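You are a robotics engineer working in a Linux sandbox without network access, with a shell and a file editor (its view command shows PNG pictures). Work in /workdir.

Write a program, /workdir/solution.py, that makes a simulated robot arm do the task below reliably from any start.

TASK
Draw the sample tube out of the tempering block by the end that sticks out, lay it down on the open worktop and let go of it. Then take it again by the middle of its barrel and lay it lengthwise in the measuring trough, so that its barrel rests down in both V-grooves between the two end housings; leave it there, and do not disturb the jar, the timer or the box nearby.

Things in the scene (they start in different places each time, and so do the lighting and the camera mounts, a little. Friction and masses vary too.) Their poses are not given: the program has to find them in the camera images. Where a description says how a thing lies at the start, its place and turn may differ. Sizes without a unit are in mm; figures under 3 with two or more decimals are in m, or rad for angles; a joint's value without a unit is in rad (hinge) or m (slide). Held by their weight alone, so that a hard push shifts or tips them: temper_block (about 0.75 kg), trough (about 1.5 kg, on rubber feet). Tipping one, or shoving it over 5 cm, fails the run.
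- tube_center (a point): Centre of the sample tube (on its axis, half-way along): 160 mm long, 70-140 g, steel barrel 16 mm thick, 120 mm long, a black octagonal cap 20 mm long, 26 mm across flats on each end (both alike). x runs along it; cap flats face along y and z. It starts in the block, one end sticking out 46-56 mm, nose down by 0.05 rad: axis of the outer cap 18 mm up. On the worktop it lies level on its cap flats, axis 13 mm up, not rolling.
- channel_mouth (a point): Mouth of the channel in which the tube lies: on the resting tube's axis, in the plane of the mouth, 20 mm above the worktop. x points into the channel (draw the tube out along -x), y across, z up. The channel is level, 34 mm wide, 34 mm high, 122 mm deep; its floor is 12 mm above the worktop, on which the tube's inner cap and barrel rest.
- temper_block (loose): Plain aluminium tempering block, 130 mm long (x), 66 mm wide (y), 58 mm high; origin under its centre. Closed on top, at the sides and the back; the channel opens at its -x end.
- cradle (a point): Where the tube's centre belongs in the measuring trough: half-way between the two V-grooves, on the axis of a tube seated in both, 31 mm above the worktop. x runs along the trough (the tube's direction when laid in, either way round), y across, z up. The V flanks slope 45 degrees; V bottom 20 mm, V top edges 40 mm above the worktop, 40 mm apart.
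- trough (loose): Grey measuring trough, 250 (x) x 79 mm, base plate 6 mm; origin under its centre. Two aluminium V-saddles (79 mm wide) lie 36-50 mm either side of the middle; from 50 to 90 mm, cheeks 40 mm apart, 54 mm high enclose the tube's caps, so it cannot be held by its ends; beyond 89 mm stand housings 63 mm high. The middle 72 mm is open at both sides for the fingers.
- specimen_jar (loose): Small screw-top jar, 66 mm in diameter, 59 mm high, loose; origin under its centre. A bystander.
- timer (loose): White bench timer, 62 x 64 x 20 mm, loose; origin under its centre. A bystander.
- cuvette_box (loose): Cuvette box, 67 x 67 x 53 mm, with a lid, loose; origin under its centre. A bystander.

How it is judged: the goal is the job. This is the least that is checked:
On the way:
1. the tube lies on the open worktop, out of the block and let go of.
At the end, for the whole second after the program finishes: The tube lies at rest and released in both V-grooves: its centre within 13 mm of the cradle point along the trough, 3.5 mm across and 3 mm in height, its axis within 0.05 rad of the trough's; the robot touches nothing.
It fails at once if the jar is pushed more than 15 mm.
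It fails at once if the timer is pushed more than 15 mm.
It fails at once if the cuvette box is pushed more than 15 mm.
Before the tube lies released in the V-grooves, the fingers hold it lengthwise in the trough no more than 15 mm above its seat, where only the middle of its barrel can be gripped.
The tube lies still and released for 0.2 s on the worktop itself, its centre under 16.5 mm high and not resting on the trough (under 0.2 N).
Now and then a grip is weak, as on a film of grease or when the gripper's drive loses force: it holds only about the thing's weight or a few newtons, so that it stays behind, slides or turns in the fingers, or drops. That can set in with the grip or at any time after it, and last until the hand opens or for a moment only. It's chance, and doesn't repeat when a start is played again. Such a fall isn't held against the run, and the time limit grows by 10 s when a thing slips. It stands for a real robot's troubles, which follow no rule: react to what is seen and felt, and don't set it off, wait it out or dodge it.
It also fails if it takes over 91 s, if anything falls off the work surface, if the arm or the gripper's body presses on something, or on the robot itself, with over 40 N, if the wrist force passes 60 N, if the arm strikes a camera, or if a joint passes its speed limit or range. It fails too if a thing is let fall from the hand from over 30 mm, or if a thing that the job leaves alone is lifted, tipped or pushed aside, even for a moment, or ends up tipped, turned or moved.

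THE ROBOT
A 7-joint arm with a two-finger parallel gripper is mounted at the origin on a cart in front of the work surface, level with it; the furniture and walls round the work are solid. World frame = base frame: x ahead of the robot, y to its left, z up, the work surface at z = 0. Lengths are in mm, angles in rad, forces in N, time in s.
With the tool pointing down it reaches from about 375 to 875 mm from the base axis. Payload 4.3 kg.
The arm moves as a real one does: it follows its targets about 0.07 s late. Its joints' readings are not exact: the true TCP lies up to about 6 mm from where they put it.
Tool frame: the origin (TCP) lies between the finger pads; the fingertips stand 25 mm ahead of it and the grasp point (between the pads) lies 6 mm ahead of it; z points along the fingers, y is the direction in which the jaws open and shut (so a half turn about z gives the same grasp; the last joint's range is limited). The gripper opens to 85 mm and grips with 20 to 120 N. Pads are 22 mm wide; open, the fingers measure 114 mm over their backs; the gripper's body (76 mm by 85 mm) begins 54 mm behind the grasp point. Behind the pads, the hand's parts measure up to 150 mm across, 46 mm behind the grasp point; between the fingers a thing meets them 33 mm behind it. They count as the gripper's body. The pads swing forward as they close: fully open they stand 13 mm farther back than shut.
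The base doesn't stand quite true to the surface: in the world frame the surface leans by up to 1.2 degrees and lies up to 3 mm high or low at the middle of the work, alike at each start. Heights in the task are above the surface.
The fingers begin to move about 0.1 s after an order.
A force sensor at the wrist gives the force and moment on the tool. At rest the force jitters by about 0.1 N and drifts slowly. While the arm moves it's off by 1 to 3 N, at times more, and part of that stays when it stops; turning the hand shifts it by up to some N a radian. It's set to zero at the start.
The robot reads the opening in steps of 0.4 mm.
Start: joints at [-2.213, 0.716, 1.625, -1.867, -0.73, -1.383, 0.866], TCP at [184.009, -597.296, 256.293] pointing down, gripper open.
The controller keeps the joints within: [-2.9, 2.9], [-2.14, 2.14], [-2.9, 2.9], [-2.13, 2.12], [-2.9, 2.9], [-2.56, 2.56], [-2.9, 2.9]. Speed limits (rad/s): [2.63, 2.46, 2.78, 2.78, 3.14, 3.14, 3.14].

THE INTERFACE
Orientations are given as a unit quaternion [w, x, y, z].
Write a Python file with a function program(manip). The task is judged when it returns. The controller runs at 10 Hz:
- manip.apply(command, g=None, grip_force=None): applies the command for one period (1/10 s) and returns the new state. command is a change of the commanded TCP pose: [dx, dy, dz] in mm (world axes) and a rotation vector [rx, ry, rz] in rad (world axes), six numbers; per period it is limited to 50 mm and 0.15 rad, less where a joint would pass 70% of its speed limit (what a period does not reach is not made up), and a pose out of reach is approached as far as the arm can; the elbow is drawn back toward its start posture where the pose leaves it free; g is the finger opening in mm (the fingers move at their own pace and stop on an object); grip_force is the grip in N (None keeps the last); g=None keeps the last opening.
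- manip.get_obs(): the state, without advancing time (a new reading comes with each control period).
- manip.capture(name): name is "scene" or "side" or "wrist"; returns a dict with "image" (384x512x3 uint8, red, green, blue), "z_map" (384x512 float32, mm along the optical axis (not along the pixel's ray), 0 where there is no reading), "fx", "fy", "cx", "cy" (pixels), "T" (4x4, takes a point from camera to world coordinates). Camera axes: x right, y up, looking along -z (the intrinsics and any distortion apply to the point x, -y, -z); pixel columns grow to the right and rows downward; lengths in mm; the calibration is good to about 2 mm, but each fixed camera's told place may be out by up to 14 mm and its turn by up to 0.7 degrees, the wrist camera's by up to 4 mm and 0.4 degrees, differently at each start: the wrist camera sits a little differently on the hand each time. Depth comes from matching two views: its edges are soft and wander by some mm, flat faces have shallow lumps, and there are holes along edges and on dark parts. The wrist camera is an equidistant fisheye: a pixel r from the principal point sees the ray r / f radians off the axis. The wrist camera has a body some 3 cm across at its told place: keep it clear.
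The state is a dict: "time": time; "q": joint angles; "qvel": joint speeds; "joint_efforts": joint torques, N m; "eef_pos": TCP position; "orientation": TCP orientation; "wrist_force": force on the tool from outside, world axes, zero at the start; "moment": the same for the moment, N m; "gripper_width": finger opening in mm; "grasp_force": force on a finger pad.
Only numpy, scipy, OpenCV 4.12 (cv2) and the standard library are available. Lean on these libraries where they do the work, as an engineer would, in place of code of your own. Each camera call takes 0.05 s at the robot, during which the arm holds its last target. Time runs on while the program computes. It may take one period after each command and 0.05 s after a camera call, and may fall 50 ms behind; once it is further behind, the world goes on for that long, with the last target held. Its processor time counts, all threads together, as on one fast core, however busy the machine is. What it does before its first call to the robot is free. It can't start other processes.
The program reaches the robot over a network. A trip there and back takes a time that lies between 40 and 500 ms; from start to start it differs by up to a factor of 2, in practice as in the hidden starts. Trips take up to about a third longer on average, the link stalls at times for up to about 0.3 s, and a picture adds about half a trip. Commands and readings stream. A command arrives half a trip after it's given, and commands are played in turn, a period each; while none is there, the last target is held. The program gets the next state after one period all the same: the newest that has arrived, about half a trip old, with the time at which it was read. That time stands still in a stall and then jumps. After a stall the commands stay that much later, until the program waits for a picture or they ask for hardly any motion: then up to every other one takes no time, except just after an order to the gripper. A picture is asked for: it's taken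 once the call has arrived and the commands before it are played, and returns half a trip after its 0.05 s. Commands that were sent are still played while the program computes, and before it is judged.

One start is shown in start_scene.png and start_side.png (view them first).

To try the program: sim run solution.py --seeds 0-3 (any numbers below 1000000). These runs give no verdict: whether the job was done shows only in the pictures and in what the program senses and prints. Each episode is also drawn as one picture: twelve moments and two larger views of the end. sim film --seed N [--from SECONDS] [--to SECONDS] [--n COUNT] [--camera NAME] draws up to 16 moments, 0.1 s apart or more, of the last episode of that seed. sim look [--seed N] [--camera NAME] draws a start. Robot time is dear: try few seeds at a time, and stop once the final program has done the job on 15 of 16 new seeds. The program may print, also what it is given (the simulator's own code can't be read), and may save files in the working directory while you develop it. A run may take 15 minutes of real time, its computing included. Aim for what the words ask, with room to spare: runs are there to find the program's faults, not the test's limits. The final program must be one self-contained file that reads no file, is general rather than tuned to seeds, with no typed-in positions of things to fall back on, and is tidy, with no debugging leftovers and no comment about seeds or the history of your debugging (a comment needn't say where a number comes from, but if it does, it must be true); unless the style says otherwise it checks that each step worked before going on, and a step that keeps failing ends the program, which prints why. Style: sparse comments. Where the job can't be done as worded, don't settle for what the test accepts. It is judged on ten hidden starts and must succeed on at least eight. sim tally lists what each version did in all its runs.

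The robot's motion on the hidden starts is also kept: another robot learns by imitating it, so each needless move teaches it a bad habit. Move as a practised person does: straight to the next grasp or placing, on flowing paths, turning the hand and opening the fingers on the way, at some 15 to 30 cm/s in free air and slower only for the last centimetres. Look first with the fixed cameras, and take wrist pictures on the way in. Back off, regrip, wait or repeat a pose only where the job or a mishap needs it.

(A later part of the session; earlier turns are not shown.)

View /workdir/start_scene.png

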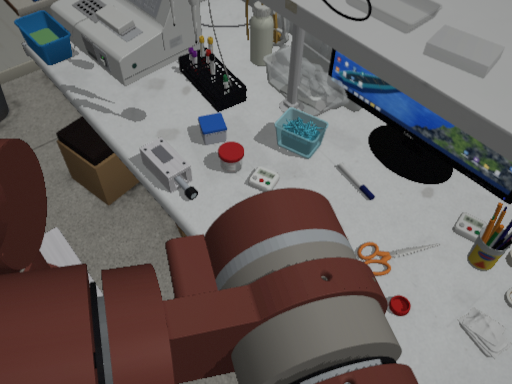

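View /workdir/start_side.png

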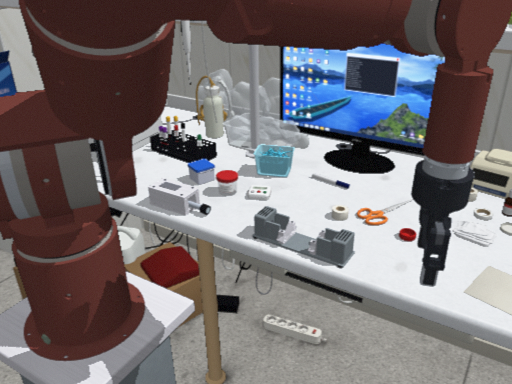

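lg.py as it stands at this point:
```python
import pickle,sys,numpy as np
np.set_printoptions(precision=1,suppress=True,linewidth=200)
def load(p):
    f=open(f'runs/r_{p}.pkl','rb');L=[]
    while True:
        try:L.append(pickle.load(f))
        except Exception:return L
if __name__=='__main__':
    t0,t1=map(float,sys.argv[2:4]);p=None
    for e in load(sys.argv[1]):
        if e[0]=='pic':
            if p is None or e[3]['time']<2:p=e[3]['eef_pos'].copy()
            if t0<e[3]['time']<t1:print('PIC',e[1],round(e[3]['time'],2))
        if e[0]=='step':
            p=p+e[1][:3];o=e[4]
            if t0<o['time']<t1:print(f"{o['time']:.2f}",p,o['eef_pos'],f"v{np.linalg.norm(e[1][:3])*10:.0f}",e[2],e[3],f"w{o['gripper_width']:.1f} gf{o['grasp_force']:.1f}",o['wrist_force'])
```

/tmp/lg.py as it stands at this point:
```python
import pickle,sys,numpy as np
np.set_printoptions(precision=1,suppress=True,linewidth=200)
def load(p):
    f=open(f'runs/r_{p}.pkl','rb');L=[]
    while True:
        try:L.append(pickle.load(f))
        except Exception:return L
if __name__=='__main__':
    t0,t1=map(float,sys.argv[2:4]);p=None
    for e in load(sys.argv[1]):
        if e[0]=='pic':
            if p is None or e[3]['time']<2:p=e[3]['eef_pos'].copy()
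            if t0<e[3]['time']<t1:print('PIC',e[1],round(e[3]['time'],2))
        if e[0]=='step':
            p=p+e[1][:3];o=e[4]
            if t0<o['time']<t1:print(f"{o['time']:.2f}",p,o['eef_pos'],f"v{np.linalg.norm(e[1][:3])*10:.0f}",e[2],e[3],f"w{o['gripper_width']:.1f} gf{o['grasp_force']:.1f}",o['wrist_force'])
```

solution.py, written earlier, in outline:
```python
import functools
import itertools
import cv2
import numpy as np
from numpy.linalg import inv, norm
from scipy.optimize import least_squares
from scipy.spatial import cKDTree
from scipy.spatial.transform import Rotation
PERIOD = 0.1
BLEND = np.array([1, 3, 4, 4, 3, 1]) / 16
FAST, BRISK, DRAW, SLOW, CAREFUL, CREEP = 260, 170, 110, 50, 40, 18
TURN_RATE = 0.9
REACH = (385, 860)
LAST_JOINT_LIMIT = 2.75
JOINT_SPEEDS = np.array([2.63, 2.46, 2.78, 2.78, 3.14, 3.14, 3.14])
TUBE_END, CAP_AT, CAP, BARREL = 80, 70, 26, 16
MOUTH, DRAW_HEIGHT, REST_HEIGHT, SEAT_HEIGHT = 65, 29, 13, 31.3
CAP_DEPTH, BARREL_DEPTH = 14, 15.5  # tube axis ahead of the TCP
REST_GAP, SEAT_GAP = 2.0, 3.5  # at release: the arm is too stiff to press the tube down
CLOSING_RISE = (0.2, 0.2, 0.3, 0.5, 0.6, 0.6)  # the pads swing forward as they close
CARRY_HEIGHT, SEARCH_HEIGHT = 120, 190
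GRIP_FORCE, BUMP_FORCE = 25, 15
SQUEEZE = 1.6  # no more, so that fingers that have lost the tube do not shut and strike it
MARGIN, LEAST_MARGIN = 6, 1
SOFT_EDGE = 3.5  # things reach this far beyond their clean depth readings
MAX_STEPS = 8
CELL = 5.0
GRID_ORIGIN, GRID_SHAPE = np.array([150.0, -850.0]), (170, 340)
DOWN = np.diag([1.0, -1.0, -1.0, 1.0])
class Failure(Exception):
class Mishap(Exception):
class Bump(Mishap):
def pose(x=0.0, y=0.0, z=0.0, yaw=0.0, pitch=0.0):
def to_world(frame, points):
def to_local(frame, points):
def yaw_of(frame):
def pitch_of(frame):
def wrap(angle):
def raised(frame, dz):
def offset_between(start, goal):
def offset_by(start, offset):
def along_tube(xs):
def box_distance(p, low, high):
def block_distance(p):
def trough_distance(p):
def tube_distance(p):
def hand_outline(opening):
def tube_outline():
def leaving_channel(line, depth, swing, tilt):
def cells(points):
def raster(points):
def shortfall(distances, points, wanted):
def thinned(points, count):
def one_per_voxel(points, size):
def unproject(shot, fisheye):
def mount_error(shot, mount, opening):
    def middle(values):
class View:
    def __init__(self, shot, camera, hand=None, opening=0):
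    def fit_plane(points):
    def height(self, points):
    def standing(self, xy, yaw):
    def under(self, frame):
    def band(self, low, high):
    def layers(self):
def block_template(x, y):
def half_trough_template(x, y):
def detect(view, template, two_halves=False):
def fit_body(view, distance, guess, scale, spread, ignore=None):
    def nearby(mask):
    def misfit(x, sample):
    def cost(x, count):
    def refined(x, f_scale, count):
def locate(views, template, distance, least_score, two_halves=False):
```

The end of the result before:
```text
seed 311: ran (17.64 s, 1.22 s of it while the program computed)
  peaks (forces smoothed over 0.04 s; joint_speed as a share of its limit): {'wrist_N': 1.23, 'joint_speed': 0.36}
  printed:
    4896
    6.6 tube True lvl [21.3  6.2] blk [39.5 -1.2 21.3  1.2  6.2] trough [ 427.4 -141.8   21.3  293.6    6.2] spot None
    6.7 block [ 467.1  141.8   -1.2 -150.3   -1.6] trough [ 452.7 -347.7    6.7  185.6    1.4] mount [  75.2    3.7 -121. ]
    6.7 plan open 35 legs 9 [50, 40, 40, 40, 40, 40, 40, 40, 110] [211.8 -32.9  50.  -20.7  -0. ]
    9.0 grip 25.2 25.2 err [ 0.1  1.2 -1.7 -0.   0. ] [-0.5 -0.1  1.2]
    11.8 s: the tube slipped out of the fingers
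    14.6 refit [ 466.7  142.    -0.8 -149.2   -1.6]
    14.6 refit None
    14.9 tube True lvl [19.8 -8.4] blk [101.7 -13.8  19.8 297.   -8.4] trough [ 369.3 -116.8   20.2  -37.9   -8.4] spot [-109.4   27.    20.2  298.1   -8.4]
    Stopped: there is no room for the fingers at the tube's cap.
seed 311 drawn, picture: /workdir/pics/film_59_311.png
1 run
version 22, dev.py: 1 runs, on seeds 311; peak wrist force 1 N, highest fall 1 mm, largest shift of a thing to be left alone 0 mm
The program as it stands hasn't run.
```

```bash
cd /workdir && (cat solution.py devtail.py inject.py; echo 'PLAN=[(1,8,6),(3,3,6)];ASK=[]') > dev.py; sim run dev.py --seeds 212; sim tally | tail -2
```

```text
seed 212: ran (37.41 s, 2.26 s of it while the program computed)
  peaks (forces smoothed over 0.04 s; joint_speed as a share of its limit): {'wrist_N': 9.71, 'joint_speed': 0.46}
  printed:
    4937
    5.7 tube True lvl [21.5  6.1] blk [39.4  1.9 21.5 -0.7  6.1] trough [ 399.3 -118.    21.5  294.9    6.1] spot None
    5.7 block [ 440.7  162.8   -0.1 -146.2   -0.4] trough [ 450.3 -292.5    1.8  186.6    0.2] mount [  79.2    5.7 -116.7]
    5.7 plan open 44 legs 8 [50, 110, 110, 110, 110, 110, 110, 110] [241.   0.  43.  -0.  -0.]
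    7.8 grip 25.2 25.7 err [-0.1  1.2 -1.2  0.   0. ] [-0.3 -0.1  0.8]
    8.8 s: the tube slipped out of the fingers
    11.0 refit [ 441.1  162.5   -0.1 -145.4   -0.4]
    11.0 refit None
    11.4 tube True lvl [19.9 -8.4] blk [  86.3   -3.5   19.9 -312.5   -8.4] trough [ 353.7 -104.9   19.9  -16.3   -8.4] spot [ -84.3   -2.6   19.9 -311.8   -8.4]
    11.4 plan open 44 legs 6 [50, 110, 110, 110, 110, 110] 
    13.6 grip 25.2 25.5 err [ 0.4  0.6 -1.1 -0.  -0. ] [2.1 0.1 7.4]
    15.5 inhand True [-68.9  -0.5 -18.6   0.8   1.1] [  1.1   0.1 -19.4]
    17.0 spot [171.   0.  -0.   0.   0.] [ 460.9   -7.3    0.5 -145.4   -0.4]
    18.8 tube True lvl [13.  -0.2] blk [171.2   1.5  13.4   0.2  -0.2] trough [269.3 -94.7  13.4 296.5  -0.2] spot [ 0.2  1.5 13.4  0.2 -0.2]
    20.5 grip 15.0 24.2 err [ 0.1  0.5 -1.8 -0.  -0. ] [-1.   0.9  9. ]
    21.1 s: the tube slipped out of the fingers
    22.8 refit [ 439.9  161.8    0.  -145.9   -0.5]
    22.8 refit None
    23.2 tube True lvl [13.   0.1] blk [173.4  -0.   13.    0.    0.1] trough [-267.2   90.7   13.4  -18.4    0. ] spot [ 3.  -2.1 13.4 -0.5  0. ]
    25.1 grip 15.0 24.2 err [ 0.1  0.6 -1.8  0.  -0. ] [-0.6  0.8  9.9]
    25.3 s: the grip has gone too weak to lift the tube
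    27.3 refit [ 439.4  161.6    0.1 -145.5   -0.5]
    27.3 refit None
    27.3 tube True lvl [13.   0.1] blk [173.2  -0.3  13.   -0.2   0.1] trough [-267.3   90.6   13.4  -18.2   -0. ] spot [ 2.9 -2.2 13.4 -0.3 -0. ]
    29.2 grip 15.0 24.2 err [ 0.1  0.5 -1.8  0.  -0. ] [-1.1  0.6  9.7]
    31.7 inhand True [ -1.3   0.  -16.2   0.1  -0.2] [ 68.7   0.1 -16. ]
    31.8 refit [ 449.5 -295.2    3.6 -127.4   -0.6]
    35.3 tube True lvl [31.7 -0. ] blk [456.7 -42.3  32.7  18.3  -0.2] trough [ 1.9 -0.1 31.6  0.2  0.1] spot [286.4 -44.4  33.4  18.2  -0.3]
    Done: the tube lies in both V-grooves.
seed 212 drawn, picture: /workdir/pics/film_60_212.png
1 run
version 23, dev.py: 1 runs, on seeds 212; peak wrist force 10 N, highest fall 5 mm, largest shift of a thing to be left alone 0 mm
The program as it stands hasn't run.
```

```bash
cd /workdir && sim run solution.py --seeds 400-403; sim tally | tail -1
```

```text
seed 400: ran (26.62 s, 1.09 s of it while the program computed)
  peaks (forces smoothed over 0.04 s; joint_speed as a share of its limit): {'wrist_N': 9.18, 'joint_speed': 0.37}
  printed:
    15.3 s: the grip has gone too weak to lift the tube
    Done: the tube lies in both V-grooves.
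seed 401: stopped at 19.79 s: the arm or the gripper's body pressed on something with over 40 N (arm wrist1 on shelves_c1) (19.79 s, 1.12 s of it while the program computed)
  peaks (forces smoothed over 0.04 s; joint_speed as a share of its limit): {'wrist_N': 1.67, 'joint_speed': 0.34}
seed 402: ran (25.94 s, 1.18 s of it while the program computed)
  peaks (forces smoothed over 0.04 s; joint_speed as a share of its limit): {'wrist_N': 9.67, 'joint_speed': 0.33}
  printed:
    Done: the tube lies in both V-grooves.
seed 403: ran (23.27 s, 1.02 s of it while the program computed)
  peaks (forces smoothed over 0.04 s; joint_speed as a share of its limit): {'wrist_N': 10.59, 'joint_speed': 0.35}
  printed:
    Done: the tube lies in both V-grooves.
seed 400 drawn, picture: /workdir/pics/film_64_400.png
seed 401 drawn, picture: /workdir/pics/film_64_401.png
seed 402 drawn, picture: /workdir/pics/film_64_402.png
seed 403 drawn, picture: /workdir/pics/film_64_403.png
4 run
version 24, solution.py as it stands: 4 runs, on seeds 400-403; peak wrist force 11 N, highest fall 1 mm, largest shift of a thing to be left alone 0 mm
```

View /workdir/pics/film_64_401.png

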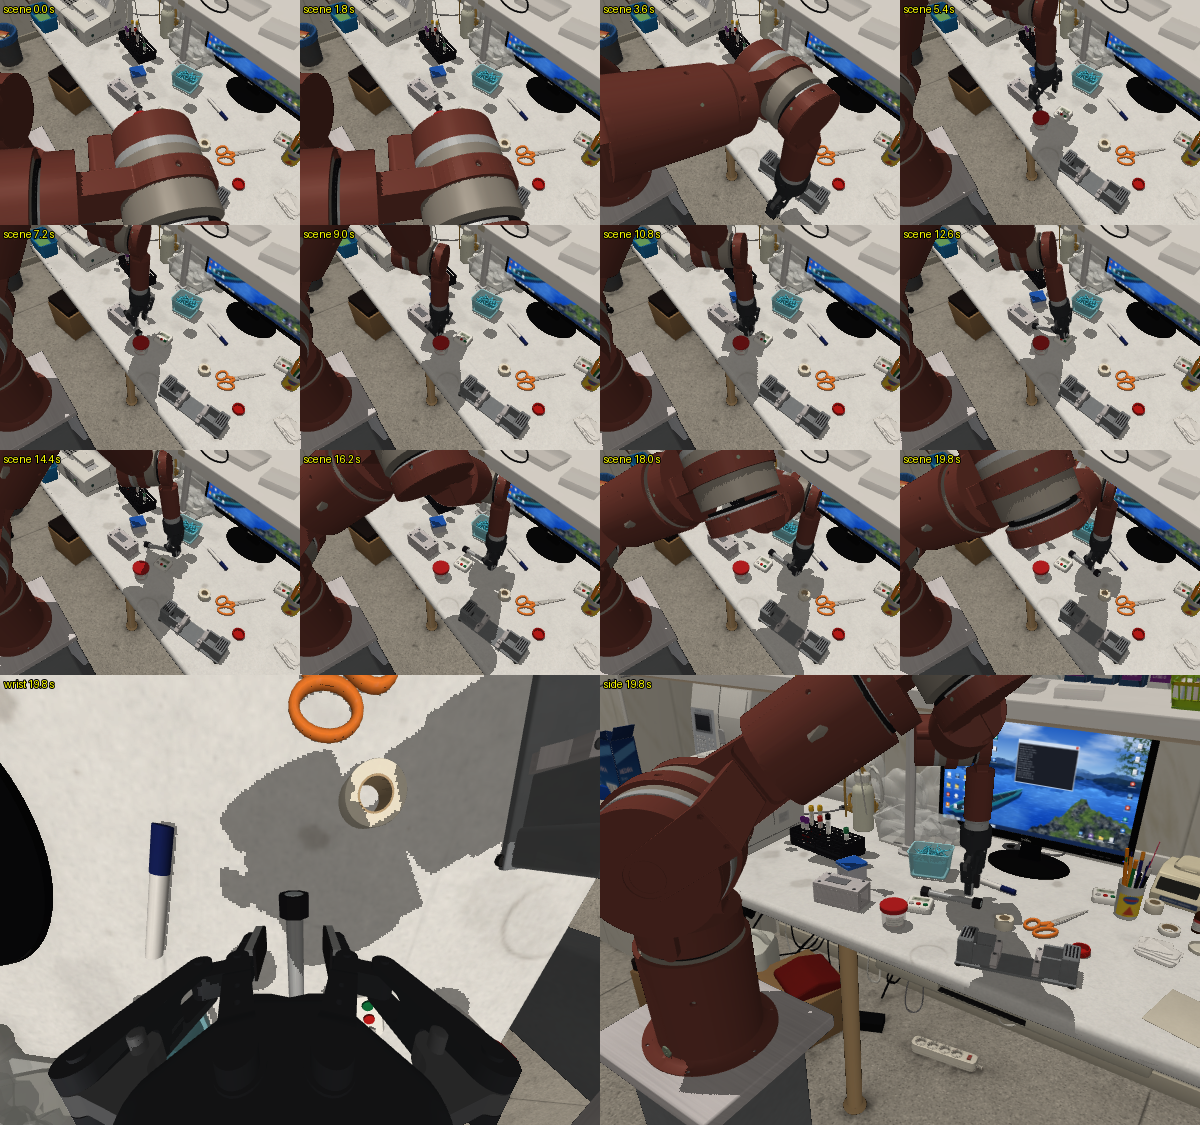

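```bash
cd /workdir && cat > shelf.py <<'E'
from lg import *
from solution import *
ims=[]
for p in sys.argv[1:]:
    pics=[e for e in load(p) if e[0]=='pic']
    for e in pics[:2]+pics[-2:]:
        s=e[2];P,C,sm=unproject(s,False);P=to_world(s['T'],P)[sm];C=C[sm];print(e[1],s['T'][:3,3],e[3]['eef_pos'],e[3]['q'])
        side=np.zeros((450,450,3),np.uint8);top=np.zeros((450,450,3),np.uint8)
        m=(P[:,1]>-600)&(P[:,1]<400)
        for im,Q,c in((side,np.c_[900-P[m,2],P[m,0]]/[2.5,3],C[m]),(top,np.c_[900+P[:,1],P[:,0]][P[:,2]>300]/[4,3],C[P[:,2]>300])):
            Q=Q.astype(int);k=((Q>=0)&(Q<450)).all(1);im[Q[k,0],Q[k,1]]=np.maximum(c[k][:,::-1],60)
            for x in range(0,1300,100):im[:,x//3]=np.maximum(im[:,x//3],(0,70,0))
        for z in range(0,900,100):side[int((900-z)/2.5)]=np.maximum(side[int((900-z)/2.5)],(0,70,0))
        ims.append(np.vstack([side,top]))
cv2.imwrite('m.png',np.hstack(ims))
E
python3 shelf.py 4937
```

View /workdir/m.png

```text
scene [  84.5 -617.5  945.3] [ 183.9 -597.1  255.9] [-2.2  0.7  1.6 -1.9 -0.7 -1.4  0.9]
side [-448.7 -716.9  685.6] [ 183.8 -597.2  256.2] [-2.2  0.7  1.6 -1.9 -0.7 -1.4  0.9]
scene [  84.5 -617.5  945.3] [ 451.2 -294.1  110.5] [-0.7  0.6  0.3 -2.  -0.3 -0.7  1.1]
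side [-448.7 -716.9  685.6] [ 451.2 -294.1  110.5] [-0.7  0.6  0.3 -2.  -0.3 -0.7  1.1]
```

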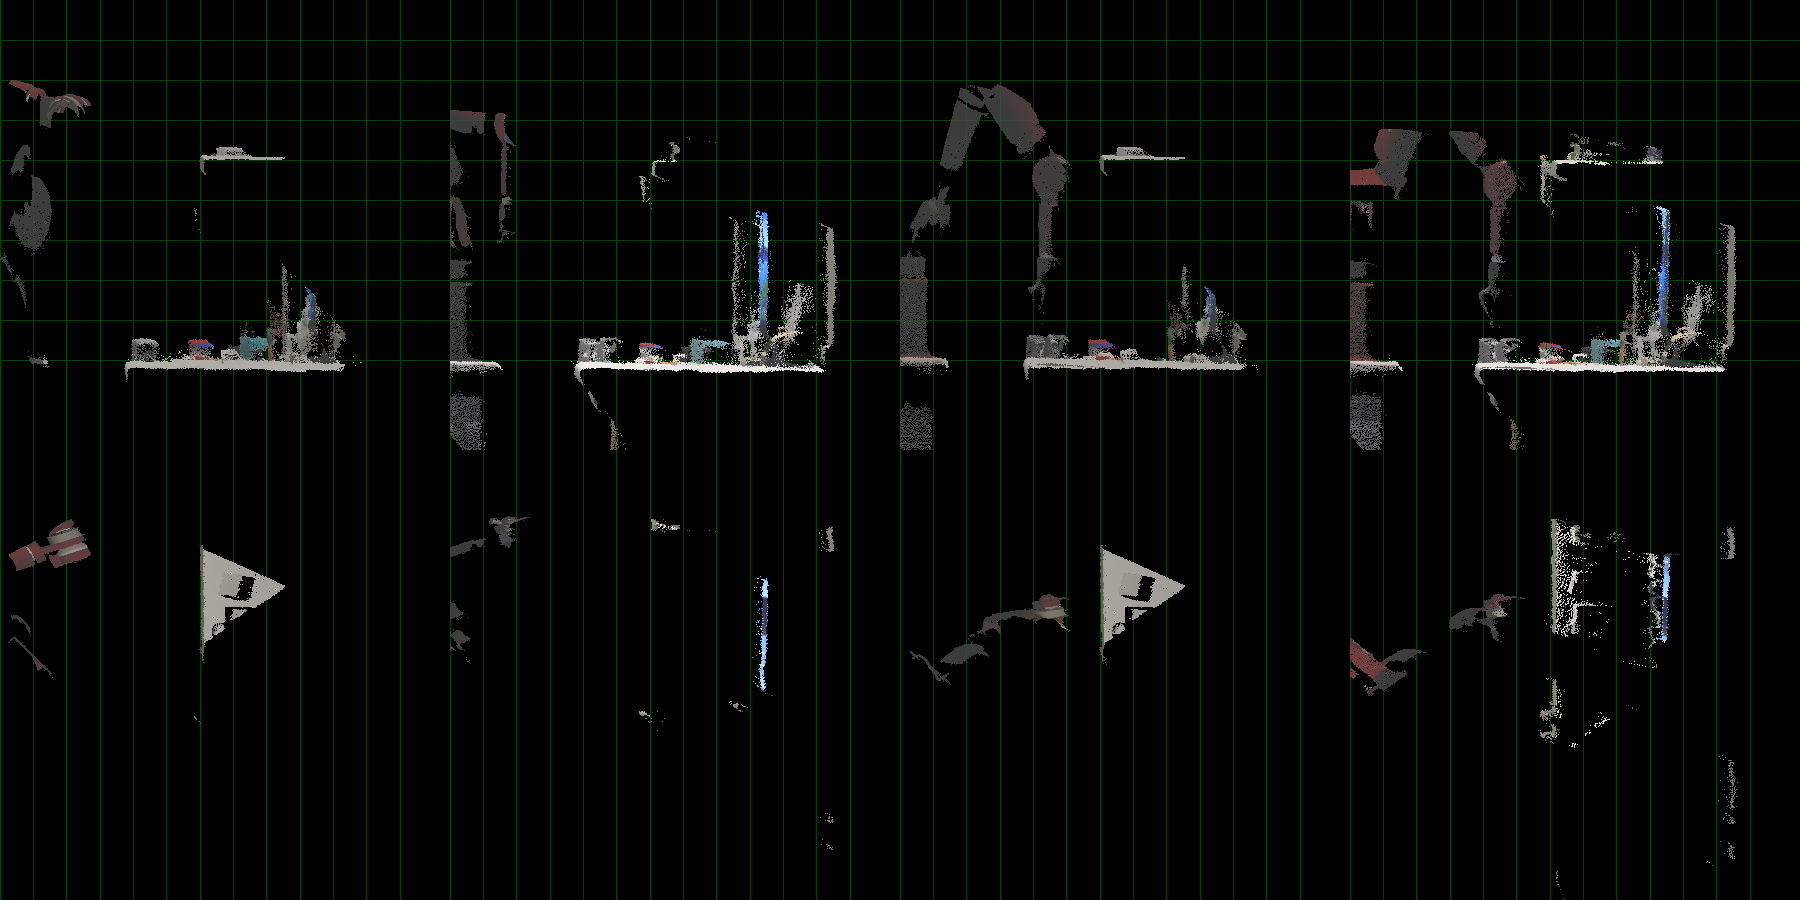

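```bash
cd /workdir && cat > shelf2.py <<'E'
from lg import *
from solution import *
import glob
A=[]
for p in [f[7:-4] for f in sorted(glob.glob('runs/r_*'),key=lambda f:int(f[7:-4]))]:
    L=load(p);pics=[e for e in L if e[0]=='pic'];o=[]
    for e in pics[:2]:
        s=e[2];P,C,sm=unproject(s,False);P=to_world(s['T'],P)[sm];P=P[(P[:,2]>400)&(P[:,2]<650)&(P[:,0]>400)&(abs(P[:,1])<600)]
        o.append(f"{e[1]} n{len(P)} x{np.percentile(P[:,0],[0,1,3])} z{np.percentile(P[P[:,0]<np.percentile(P[:,0],1)+15,2],[0,100])}" if len(P) else 'none')
    E=np.array([e[4]['eef_pos'] for e in L if e[0]=='step']);H=E[E[:,2]>95]
    print(p,*o,'| max x',E[E[:,0].argmax()],'high',H[H[:,0].argmax()])
    for e in pics[-2:]:
        if e[1]=='scene' and len(pics)>5:
            s=e[2];P,C,sm=unproject(s,False);P=to_world(s['T'],P)[sm];t=e[3]['eef_pos'];k=(P[:,2]>200)&(P[:,0]<585)&(P[:,0]>150)&(abs(P[:,1]-t[1])<200);A.append(P[k]-t)
A=np.vstack(A)
for z in range(100,560,20):
    m=(A[:,2]>z)&(A[:,2]<z+20)
    if m.sum()>20:print(z,np.percentile(A[m,0],[98,99.8]),np.percentile(A[m,1],[1,99]))
E
python3 shelf2.py
```

```bash
cd /workdir && sim film --seed 401 --from 19.2 --to 19.8 --n 2 --camera side; ls; ls runs | head -100 | tr '\n' ' '
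```

```text
1496 scene n14860 x[600.7 602.8 603.5] z[480.3 523. ] side n930 x[550.6 567.  569. ] z[401.3 503.7] | max x [483.2 -80.8 168.5] high [483.2 -80.8 168.5]
1497 scene n20073 x[578.8 610.8 612. ] z[403.8 513. ] side n194 x[571.4 571.8 572.3] z[400.5 463.3] | max x [532.  -74.6 166.9] high [532.  -74.6 166.9]
1591 scene n17540 x[596.3 600.9 601.7] z[465.4 511.7] side n689 x[570.3 573.2 574.5] z[411.3 489.2] | max x [494.8 -70.7 159. ] high [494.8 -70.7 159. ]
1675 scene n20073 x[578.8 610.8 612. ] z[403.8 513. ] side n194 x[571.4 571.8 572.3] z[400.5 463.3] | max x [531.9 -69.8 166.3] high [531.9 -69.8 166.3]
1676 scene n14860 x[600.7 602.8 603.5] z[480.3 523. ] side n930 x[550.6 567.  569. ] z[401.3 503.7] | max x [483.3 -87.3 169.2] high [483.3 -87.3 169.2]
1677 scene n17540 x[596.3 600.9 601.7] z[465.4 511.7] side n689 x[570.3 573.2 574.5] z[411.3 489.2] | max x [494.9 -68.8 158.8] high [494.9 -68.8 158.8]
1770 scene n19452 x[570.1 605.2 606.3] z[401.1 512.2] side n694 x[559.4 577.  578.8] z[400.7 507.7] | max x [ 512.9 -324.   120.4] high [ 512.9 -324.   120.4]
1816 scene n19666 x[590.5 599.1 600.8] z[472.3 519.4] side n215 x[541.7 566.6 567.5] z[402.  468.2] | max x [ 497.9 -256.7  124.9] high [ 497.9 -256.7  124.9]
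1847 scene n20589 x[571.5 607.4 610. ] z[402.7 515.8] side n588 x[563.9 565.1 566.8] z[408.9 509.7] | max x [ 500.4 -324.   124.8] high [ 500.4 -324.   124.8]
1891 scene n21058 x[571.3 608.9 610.8] z[401.5 523.7] side n580 x[567.5 571.4 574.3] z[418.6 495.8] | max x [ 504.2 -347.4   89. ] high [ 503.5 -348.3  102.5]
1960 scene n19173 x[568.8 600.7 601.7] z[402.  512.3] side n1798 x[558.  562.6 565.1] z[401.  530.1] | max x [542.  -84.2  41.6] high [522.8 -16.3 175.3]
2967 scene n19173 x[568.8 600.7 601.7] z[402.  512.3] side n1798 x[558.  562.6 565.1] z[401.  530.1] | max x [529.7 -45.3  86.3] high [529.4 -46.2  99.4]
2986 scene n18461 x[564.5 596.5 598.9] z[401.3 520. ] side n668 x[550.9 552.1 554.3] z[415.3 491. ] | max x [497.5 -83.1 175.9] high [497.5 -83.1 175.9]
3006 scene n19738 x[571.  603.3 604.5] z[400.7 505. ] side n854 x[572.1 574.6 576.3] z[400.1 484.6] | max x [ 522.4 -243.3  125. ] high [ 522.4 -243.3  125. ]
3029 scene n19666 x[590.5 599.1 600.8] z[472.3 519.4] side n215 x[541.7 566.6 567.5] z[402.  468.2] | max x [512.2 -32.6  65.9] high [507.9 -45.9 106.5]
3160 scene n19173 x[568.8 600.7 601.7] z[402.  512.3] side n1798 x[558.  562.6 565.1] z[401.  530.1] | max x [522.3 -95.1  71. ] high [ 520.  -114.9  107.3]
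3179 scene n19666 x[590.5 599.1 600.8] z[472.3 519.4] side n215 x[541.7 566.6 567.5] z[402.  468.2] | max x [512.1 -34.7  66.8] high [507.  -62.8 112.1]
3253 scene n16049 x[594.3 597.6 598.3] z[475.8 521.7] side n1002 x[543.1 563.5 565.4] z[401.7 494.5] | max x [512.5 -86.8 178.4] high [512.5 -86.8 178.4]
3254 scene n21170 x[586.2 615.5 616.7] z[404.2 518.4] side n197 x[562.3 567.5 569.3] z[404.9 483.1] | max x [510.2 -87.4 167.8] high [510.2 -87.4 167.8]
3424 scene n19587 x[571.4 599.3 600.4] z[400.7 512.1] side n1264 x[549.5 554.4 556.2] z[415.3 523.6] | max x [ 481.1 -101.7  157.9] high [ 481.1 -101.7  157.9]
3443 scene n20255 x[602.3 610.1 611.3] z[458.8 510.4] side n808 x[550.4 557.5 558.9] z[406.6 506.4] | max x [516.5 -93.6 166.2] high [516.5 -93.6 166.2]
3698 scene n17270 x[584.4 609.5 610.3] z[401.7 519.3] side n585 x[563.5 579.6 582.1] z[409.9 491. ] | max x [ 507.1 -130.5   59.9] high [494.4 -88.6 163.4]
3857 scene n18290 x[594.2 600.5 601.3] z[458.2 508. ] side n1314 x[556.2 568.4 571.4] z[401.4 527.5] | max x [522.6 -71.  157.9] high [522.6 -71.  157.9]
3858 scene n15660 x[600.4 602.5 603.2] z[472.3 517.4] side n1592 x[552.9 567.1 569. ] z[413.5 529. ] | max x [522.7  -1.9  34.1] high [521.4 -90.9 166.3]
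3859 scene n17142 x[599.7 603.2 604. ] z[463.3 511.7] side n532 x[567.5 572.1 574.3] z[401.3 459.5] | max x [ 471.9 -111.6  164.8] high [ 471.9 -111.6  164.8]
4514 scene n16656 x[606.7 612.1 612.9] z[478.1 523.9] side n834 x[551.6 558.1 559.7] z[406.5 501.4] | max x [496.7 -92.5 175.2] high [496.7 -92.5 175.2]
4759 scene n16656 x[606.7 612.1 612.9] z[478.1 523.9] side n834 x[551.6 558.1 559.7] z[406.5 501.4] | max x [496.7 -96.6 175.7] high [496.7 -96.6 175.7]
4760 scene n21170 x[586.2 615.5 616.7] z[404.2 518.4] side n197 x[562.3 567.5 569.3] z[404.9 483.1] | max x [510.4 -81.7 167.1] high [510.4 -81.7 167.1]
4896 scene n16656 x[606.7 612.1 612.9] z[478.1 523.9] side n834 x[551.6 558.1 559.7] z[406.5 501.4] | max x [496.6 -94.6 175.4] high [496.6 -94.6 175.4]
4937 scene n17142 x[599.7 603.2 604. ] z[463.3 511.7] side n532 x[567.5 572.1 574.3] z[401.3 459.5] | max x [472.4 -59.7  71.2] high [ 472.1 -109.3  164.6]
100 [ 2.6 22.4] [-39.3  18.9]
120 [14.7 33. ] [-37.5  26. ]
140 [20.5 33.3] [-32.8  34.8]
160 [12.2 24.3] [-32.9  23.7]
180 [10.9 21.9] [-33.7  24.1]
200 [ 9.7 18.1] [-33.3  24.9]
220 [10.5 22.3] [-33.   24.5]
240 [11.2 20.3] [-32.7  23.7]
260 [18.  28.1] [-29.5  23.1]
280 [28.6 37.3] [-23.1  22.7]
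300 [33.9 44. ] [-17.2  49.6]
320 [43.1 54.7] [-17.9  72.9]
340 [45.2 56.2] [-15.7  87.3]
360 [41.9 52.7] [-14.5 167.7]
380 [38.8 51.6] [-10.1 192.7]
400 [36.2 44.5] [ -1.9 196.7]
420 [-46.9   5. ] [  1.1 198.6]
440 [-32.8 -19.3] [ -0.7 194.9]
460 [-32.5 -21.9] [ -1.3 197.8]
480 [-51.5 -39.6] [ -3.  198.1]
500 [-59.4 -47.1] [ -5.4 198.2]
520 [-75.9 -61.8] [ -5.8 196. ]
540 [-96.6 -80.7] [ -2.7 187.1]
```

```text
picture: /workdir/pics/part_24_401.png
X.npy
an1.py
an2.py
an3.py
askew.py
ba.py
clr.py
coarse.py
data
dbg.py
dev.py
devtail.py
dip.py
droop.py
ed.py
explore.py
ft.py
gg.py
grab.py
inject.py
j7.py
jt.py
kfit.py
kin.py
lg.py
looks
m.png
m0.png
m1.png
mc.py
mg.py
off1.py
og.py
ol.py
pics
plans.py
pm.py
room.py
room_r.py
runs
shelf.py
shelf2.py
solution.py
st.py
start_scene.png
start_side.png
sweep.py
tools.py
v17.py
v20.py
r_1496.pkl r_1497.pkl r_1591.pkl r_1675.pkl r_1676.pkl r_1677.pkl r_1770.pkl r_1816.pkl r_1847.pkl r_1891.pkl r_1960.pkl r_2967.pkl r_2986.pkl r_3006.pkl r_3029.pkl r_3160.pkl r_3179.pkl r_3253.pkl r_3254.pkl r_3424.pkl r_3443.pkl r_3698.pkl r_3857.pkl r_3858.pkl r_3859.pkl r_4514.pkl r_4759.pkl r_4760.pkl r_4896.pkl r_4937.pkl
```

```bash
cd /workdir && cat kin.py kfit.py j7.py | head -90
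```

View /workdir/pics/part_24_401.png

```text
import numpy as np
from scipy.spatial.transform import Rotation as Ro
from scipy.optimize import least_squares
np.set_printoptions(precision=2,suppress=True,linewidth=200)
S=(1,1,1,-1,1,-1,1);OFF={0:(0,110.5,364.65),2:(0,-90,492.11),4:(0,-69.2,391.26),5:(0,0,347.86)}
def fk(q):
    r=Ro.identity();t=np.zeros(3)
    for i in range(7):
        r=r*Ro.from_rotvec(q[i]*S[i]*np.array([0,0,1] if i%2==0 else [0,1,0]));t=t+r.apply(OFF.get(i,(0,0,0)))
    return t,r*Ro.from_rotvec([0,0,np.pi])
lo=np.array([-2.9,-2.14,-2.9,-2.13,-2.9,-2.56,-2.9]);hi=-lo;hi[3]=2.12;lo[3]=-2.12
print(fk([-2.213, 0.716, 1.625, -1.867, -0.73, -1.383, 0.866])[0])
for z in (20,100,170):
  for x in (470,440,420,400,380):
    for yaw in (-1.9,):
        Rt=Ro.from_rotvec([0,0,yaw])*Ro.from_rotvec([np.pi,0,0]);q0=np.array([-.05,.6,.3,-2.1,-.3,-.5,2.])
        def f(q):t,r=fk(q);return np.r_[t-[x,0,z],300*(r*Rt.inv()).as_rotvec(),.05*(q-q0)]
        s=least_squares(f,q0,bounds=(lo,hi));print(z,x,yaw,s.x,s.fun[:6])
from tools import *
from scipy.spatial.transform import Rotation as Ro
from scipy.optimize import least_squares
np.set_printoptions(precision=3,suppress=True,linewidth=200)
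D=[]
for f in sorted(glob.glob('data/e_*')):
    D+=[o for _,_,o in pickle.load(open(f,'rb'))[0][:130:3]]
q=np.array([o['q'] for o in D]);p=np.array([o['eef_pos'] for o in D]);R=Ro.from_quat([o['orientation'] for o in D],scalar_first=True)
def rot(q,s):
    r=Ro.identity(len(q));rs=[]
    for i in range(7):
        r=r*Ro.from_rotvec(np.outer(q[:,i]*s[i],[0,0,1] if i%2==0 else [0,1,0]));rs.append(r)
    return rs
import itertools
B=[]
for s in itertools.product([1,-1],repeat=6):
    s=(1,)+s;e=rot(q,s)[-1].inv()*R;B.append(((e*e[0].inv()).magnitude().max(),s,e[0].as_rotvec()))
B.sort(key=lambda b:b[0]);print(*B[:4],sep='\n')
s=B[0][1];rs=rot(q,s)
A=np.concatenate([np.tile([[0],[0],[1.]],(len(q),1,1))]+[r.as_matrix()[:,:,[0,1,2] if i in(0,2,4,) else [2]] for i,r in enumerate(rs) if i!=6],2).reshape(len(q)*3,-1)
x,res,rk,_=np.linalg.lstsq(A,p.ravel(),rcond=1e-6);print(x,rk,A.shape,np.abs(A@x-p.ravel()).max())
exec(open('room.py').read().split('ims=[]')[0])
j=Job(Replay(load(1960)));j.approach_block()
p=to_local(j.block,j.view.points[j.view.band(50,70)&j.view.smooth]);p=p[(p[:,0]>120)&(abs(p[:,1])<70)]
print('lid from mouth',p[:,0].min()-65,p[:,0].max()-65,p[:,1].min(),p[:,1].max(),np.median(p[:,2]))
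p=to_local(j.block,j.view.points[j.view.band(12,30)&j.view.smooth]);p=p[(p[:,0]>130)&(p[:,1]>60)&(p[:,1]<200)]
print('timer',p[:,0].min()-65,p[:,0].max()-65,p[:,1].min(),p[:,1].max())
print((inv(j.block)@j.trough)[:3,3]-[65,0,0])
```

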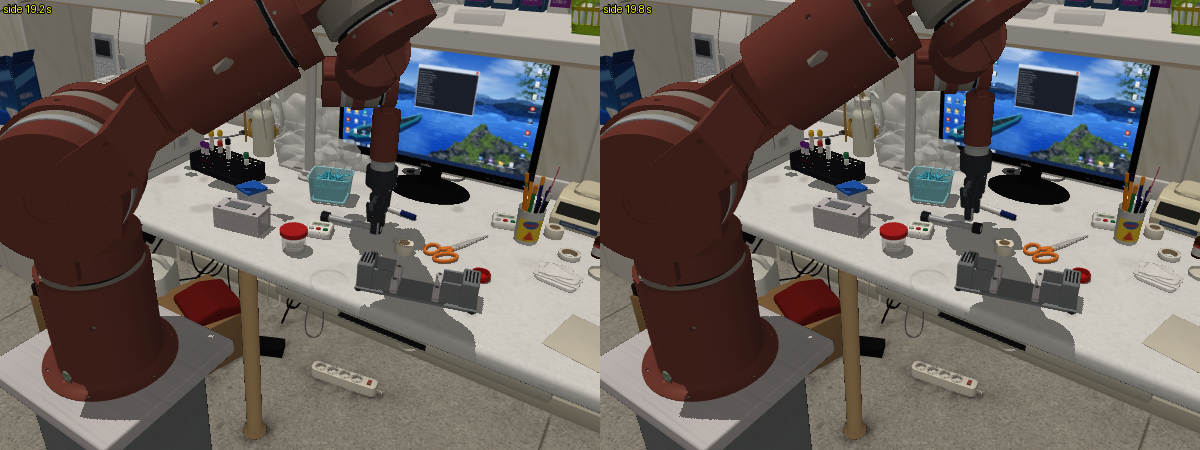

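```bash
cd /workdir && cat > shelf3.py <<'E'
from lg import *
from solution import *
import glob
Ro=Rotation
SG=(1,1,1,-1,1,-1,1);OFF={0:(0,110.5,364.65),2:(0,-90,492.11),4:(0,-69.2,391.26),5:(0,0,347.86)}
def fk(q,n=5):
    r=Ro.identity();t=np.zeros(3)
    for i in range(n):
        r=r*Ro.from_rotvec(q[i]*SG[i]*np.array([0,0,1] if i%2==0 else [0,1,0]));t=t+r.apply(OFF.get(i,(0,0,0)))
    T=np.eye(4);T[:3,:3]=r.as_matrix();T[:3,3]=t;return T
if __name__=='__main__':
  A=[];C2=[]
  for p in [f[7:-4] for f in sorted(glob.glob('runs/r_*'),key=lambda f:int(f[7:-4]))]:
    L=load(p);pics=[e for e in L if e[0]=='pic']
    for e in pics:
        if e[1]=='scene':
            s=e[2];P,C,sm=unproject(s,False);P=to_local(fk(e[3]['q']),to_world(s['T'],P)[sm]);k=norm(P,axis=1)<200;k&=(C[sm][:,0]>0);A.append(P[k]);C2.append(C[sm][k])
    if p in('3857','1497','1770','3006','1960'):
        for e in [e for e in L if e[0]=='step'][10::15]:
            o=e[4];T=fk(o['q']);print(p,o['eef_pos'],T[:3,3]-o['eef_pos'],'axis',T[:3,1]*100,'forearm',T[:3,2]*100)
  A=np.vstack(A);C2=np.vstack(C2);ims=[]
  for a,b in((0,2),(1,2),(1,0)):
    im=np.zeros((600,600,3),np.uint8);Q=((A[:,[b,a]]+200)*1.5).astype(int);im[Q[:,0],Q[:,1]]=np.maximum(C2[:,::-1],70);im[::75]=(0,90,0);im[:,::75]=(0,90,0);ims.append(im)
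  cv2.imwrite('m.png',np.hstack(ims))
E
python3 shelf3.py
```

View /workdir/m.png

```text
1497 [ 289.4 -527.2  233.6] [ -0.6   1.3 347.9] axis [17.5 98.5 -0.3] forearm [ 94.6 -16.9 -27.5]
1497 [ 512.1 -206.3  183.1] [ -0.8   1.6 347.9] axis [-40.9  91.3  -0.5] forearm [ 75.8  33.6 -56. ]
1497 [491.7 134.9 133.8] [  3.6   0.8 347.8] axis [-72.4  69.    0.6] forearm [ 44.3  47.1 -76.3]
1497 [493.1 126.3  31. ] [  4.9 -16.1 347.5] axis [-70.2  71.1   4.3] forearm [ 29.8  34.7 -88.9]
1497 [497.1 103.9  41.1] [  1.5   1.6 347.9] axis [-70.9  70.5  -0. ] forearm [ 32.2  32.4 -89. ]
1497 [514.9  -2.5  28.2] [  2.3   2.8 347.8] axis [-56.8  82.3  -0.3] forearm [ 36.8  25.1 -89.5]
1497 [509.2  51.2  68.5] [  0.6   1.7 347.9] axis [-59.4  80.4  -0.3] forearm [ 41.4  30.2 -85.9]
1497 [503.1  67.1  28.6] [  1.8   3.5 347.8] axis [-65.5  75.6  -0.4] forearm [ 32.6  27.8 -90.4]
1497 [502.7  67.1  27.5] [  2.    3.6 347.8] axis [-65.5  75.5  -0.4] forearm [ 32.4  27.6 -90.5]
1497 [507.1  68.4 174.5] [ -0.1   2.4 347.9] axis [-50.7  86.2  -0.6] forearm [ 60.7  35.2 -71.3]
1497 [503.5  66.8  28.5] [  1.8   3.2 347.8] axis [-62.9  77.8  -0.4] forearm [ 33.4  26.5 -90.5]
1770 [ 275.6 -525.6  232.2] [ -0.6   1.4 347.9] axis [18.9 98.2 -0.4] forearm [ 93.9 -18.2 -29.3]
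1770 [ 479.1 -190.6  168.6] [  0.8   0.5 347.9] axis [-19.1  98.2  -0.1] forearm [ 70.   13.5 -70.1]
1770 [470.7  53.3 118.6] [  2.3  -4.3 347.8] axis [-42.3  90.6   1.4] forearm [ 50.2  24.8 -82.9]
1770 [471.9  45.3  32. ] [  1.4 -18.4 347.4] axis [-33.9  94.    5.1] forearm [ 34.6  17.5 -92.2]
1770 [474.4 -45.   43.4] [  1.3   3.7 347.8] axis [-25.2  96.8  -0.9] forearm [ 38.6   9.2 -91.8]
1770 [473.6 -15.2 143.2] [ -0.2   3.5 347.8] axis [-24.9  96.8  -1. ] forearm [ 58.6  14.3 -79.8]
1770 [472.   -0.3 109.1] [  2.1 -22.8 347.1] axis [-15.7  98.5   6.6] forearm [ 53.4  14.  -83.4]
1770 [472.3  -3.9  30.5] [  1.5 -26.  346.9] axis [-14.   98.7   7.5] forearm [ 37.6  12.3 -91.9]
1770 [474.4 -59.1  43.2] [  0.8  -1.1 347.9] axis [-12.8  99.2   0.3] forearm [ 40.4   5.5 -91.3]
1770 [468.4  55.9 190.4] [  1.2   3.  347.8] axis [-32.4  94.6  -0.7] forearm [ 66.1  22.1 -71.7]
1770 [470.5 -15.6  56.8] [  2.4 -27.6 346.8] axis [-5.9 99.5  8. ] forearm [ 44.1   9.8 -89.2]
1770 [471.1 -13.4  30.6] [  1.5 -26.1 346.9] axis [-7.1 99.5  7.5] forearm [ 38.5   9.7 -91.8]
1770 [472.7 -83.3  39.2] [  2.5   3.5 347.8] axis [-5.3 99.9 -1. ] forearm [ 40.4   1.2 -91.5]
1770 [472.6 -83.3  41.1] [  2.9   4.8 347.8] axis [-5.7 99.8 -1.3] forearm [ 40.7   1.1 -91.3]
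1770 [470.1 -16.3  38. ] [  2.9   4.1 347.8] axis [-17.5  98.5  -1. ] forearm [ 38.4   5.9 -92.1]
1770 [470.2 -15.3  37.3] [  2.8   5.1 347.8] axis [-18.2  98.3  -1.3] forearm [ 38.2   5.8 -92.2]
1770 [473.3 -13.7 153.7] [ -0.1   3.7 347.8] axis [-15.1  98.9  -1.1] forearm [ 62.3   8.7 -77.8]
1770 [471.5 -13.6  54.5] [  3.4   2.6 347.8] axis [-16.3  98.7  -0.6] forearm [ 42.3   6.5 -90.4]
1770 [473.7 -14.2  30.1] [  1.    3.5 347.8] axis [-17.1  98.5  -0.9] forearm [ 37.2   5.6 -92.6]
1770 [471.1 -13.6 190.7] [  1.7   3.6 347.8] axis [-13.7  99.1  -0.9] forearm [ 69.3   8.9 -71.5]
1770 [471.7 -14.5  36.1] [  1.6   3.5 347.8] axis [-16.3  98.7  -0.9] forearm [ 38.3   5.5 -92.2]
1770 [469.  -16.1  52.9] [  3.1   5.4 347.8] axis [-16.5  98.6  -1.4] forearm [ 41.5   5.7 -90.8]
1770 [ 512.  -328.1  124.7] [  0.8   4.  347.8] axis [18.6 98.3 -1.2] forearm [ 70.9 -14.2 -69.1]
1770 [ 509.2 -329.3   56.2] [  2.5   4.5 347.8] axis [-8.4 99.6 -1.2] forearm [ 66.    4.6 -74.9]
1770 [ 508.8 -327.9   88.9] [  2.7   4.4 347.8] axis [-13.7  99.1  -1.2] forearm [ 72.1   9.1 -68.7]
1960 [ 289.7 -512.5  229.6] [ -0.5   1.4 347.9] axis [16.1 98.7 -0.4] forearm [ 93.7 -15.4 -31.4]
1960 [ 479.4 -197.9  175.4] [  0.2   0.6 347.9] axis [-18.8  98.2  -0.1] forearm [ 71.5  13.6 -68.5]
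1960 [461.1  85.3 131.6] [  5.5   0.9 347.8] axis [-50.   86.6   0.6] forearm [ 50.3  29.6 -81.2]
1960 [468.2  73.4  31.3] [ -0.  -17.5 347.4] axis [-38.6  92.1   4.6] forearm [ 33.2  18.6 -92.5]
1960 [461.6  -7.9  42. ] [  2.2   2.7 347.8] axis [-26.   96.6  -0.6] forearm [ 36.4   9.2 -92.7]
1960 [541.  -84.2  42. ] [  2.    2.5 347.8] axis [-25.9  96.6  -0.6] forearm [ 49.7  12.9 -85.8]
1960 [540.1 -83.3  28.9] [  4.    2.9 347.8] axis [-31.6  94.9  -0.4] forearm [ 47.1  15.3 -86.9]
1960 [522.3 -17.9  68.5] [  1.9   2.5 347.8] axis [-40.3  91.5  -0.4] forearm [ 48.2  20.8 -85.1]
1960 [520.9 -17.1  28.7] [  3.1   3.  347.8] axis [-44.   89.8  -0.4] forearm [ 40.5  19.5 -89.3]
1960 [518.5 -26.9 106.8] [  5.    3.9 347.8] axis [-35.6  93.4  -0.5] forearm [ 55.7  20.8 -80.4]
1960 [518.5 -16.9  98.1] [  4.9   2.6 347.8] axis [-39.3  91.9  -0.1] forearm [ 53.3  22.7 -81.5]
1960 [519.2 -17.9  28.2] [  2.9   3.7 347.8] axis [-45.9  88.8  -0.6] forearm [ 39.8  20.  -89.5]
1960 [517.5 -27.9  96.9] [  4.3   3.5 347.8] axis [-37.6  92.6  -0.5] forearm [ 53.4  21.3 -81.8]
1960 [517.6 -16.8 114.3] [  4.6   2.6 347.8] axis [-38.3  92.4  -0.2] forearm [ 56.2  23.1 -79.4]
1960 [517.7 -17.5  28.3] [  2.9   3.5 347.8] axis [-46.5  88.5  -0.5] forearm [ 39.4  20.2 -89.6]
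1960 [ 511.2 -143.4  115.2] [  2.4   3.2 347.8] axis [-12.4  99.2  -0.8] forearm [ 61.5   7.  -78.6]
1960 [ 493.  -356.    95.4] [  4.7   4.4 347.8] axis [  2.1 100.   -1.3] forearm [ 71.3  -2.4 -70.1]
1960 [ 494.8 -354.6   51.9] [  3.6   4.4 347.8] axis [-13.5  99.1  -1.1] forearm [ 68.7   8.5 -72.2]
3006 [ 285.8 -505.3  227. ] [ -0.    1.1 347.9] axis [14.8 98.9 -0.3] forearm [ 93.5 -14.1 -32.6]
3006 [ 458.  -185.   168.1] [  1.1   0.4 347.9] axis [-8.1 99.7 -0.1] forearm [ 67.7   5.4 -73.4]
3006 [452.4  39.1 115.9] [  3.   -6.6 347.8] axis [-29.2  95.6   2.1] forearm [ 50.6  17.3 -84.5]
3006 [453.1  51.2  33.2] [  1.2 -15.1 347.5] axis [-23.4  97.1   4.3] forearm [ 34.2  12.4 -93.1]
3006 [457.2 -37.9  45. ] [  1.1   4.  347.8] axis [-13.9  99.   -1.1] forearm [ 37.7   4.3 -92.5]
3006 [459.8 -79.8  32.4] [  1.3   4.5 347.8] axis [-7.2 99.7 -1.3] forearm [ 36.3   1.4 -93.2]
3006 [456.9  -9.3  71.8] [  1.1   4.5 347.8] axis [-17.5  98.5  -1.2] forearm [ 43.3   6.6 -89.9]
3006 [456.7 -10.4  30.5] [  0.7   4.7 347.8] axis [-17.   98.5  -1.3] forearm [ 34.5   4.7 -93.7]
3006 [452.8  -9.7  53.1] [  3.6   5.  347.8] axis [-16.9  98.6  -1.2] forearm [ 39.2   5.5 -91.8]
3006 [455.9 -10.8  35.9] [  1.5   4.2 347.8] axis [-13.9  99.   -1.1] forearm [ 36.1   4.  -93.2]
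3006 [451.3 -11.7  66.9] [  2.9   5.3 347.8] axis [-13.6  99.1  -1.4] forearm [ 42.3   4.5 -90.5]
3006 [ 522.4 -243.3  125. ] [  0.7   4.4 347.8] axis [11.2 99.4 -1.3] forearm [ 67.8  -8.6 -73. ]
3006 [ 515.4 -244.8   53. ] [  2.1   4.6 347.8] axis [-11.2  99.4  -1.2] forearm [ 57.4   5.5 -81.7]
3857 [ 264.4 -544.4  237.9] [ -0.5   1.3 347.9] axis [23.  97.3 -0.3] forearm [ 93.9 -22.3 -26.2]
3857 [ 492.2 -246.8  182.7] [ -0.7   1.6 347.9] axis [-32.2  94.7  -0.5] forearm [ 78.   26.2 -56.9]
3857 [499.   81.8 131.7] [  4.4   6.6 347.8] axis [-65.2  75.8  -0.6] forearm [ 48.4  41.  -77.3]
3857 [507.9  90.4  30.8] [  3.2 -13.9 347.6] axis [-68.6  72.7   3.5] forearm [ 32.1  34.6 -88.2]
3857 [512.9  34.   42.5] [  2.5   3.  347.8] axis [-63.9  76.9  -0.2] forearm [ 36.8  30.3 -87.9]
3857 [516.6 -41.4  34.5] [  3.5   3.8 347.8] axis [-53.6  84.4  -0.4] forearm [ 39.9  24.9 -88.3]
3857 [516.7 -37.   45.7] [  3.6   3.6 347.8] axis [-52.6  85.   -0.3] forearm [ 41.9  25.6 -87.1]
3857 [512.6  28.9  30.8] [  4.2   3.8 347.8] axis [-63.   77.6  -0.1] forearm [ 35.3  28.6 -89.1]
3857 [512.7  28.6  71.6] [  3.3   3.9 347.8] axis [-58.9  80.8  -0.4] forearm [ 42.9  31.  -84.8]
3857 [ 504.2 -313.9  123.3] [  2.3   3.6 347.8] axis [ 5.1 99.9 -1.1] forearm [ 71.6  -4.4 -69.6]
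3857 [ 502.1 -316.1   56.4] [  3.4   4.1 347.8] axis [-11.8  99.3  -1. ] forearm [ 64.4   6.8 -76.2]
3857 [ 500.6 -314.1   88.3] [  4.4   4.  347.8] axis [-12.3  99.2  -1. ] forearm [ 69.4   7.9 -71.6]
```

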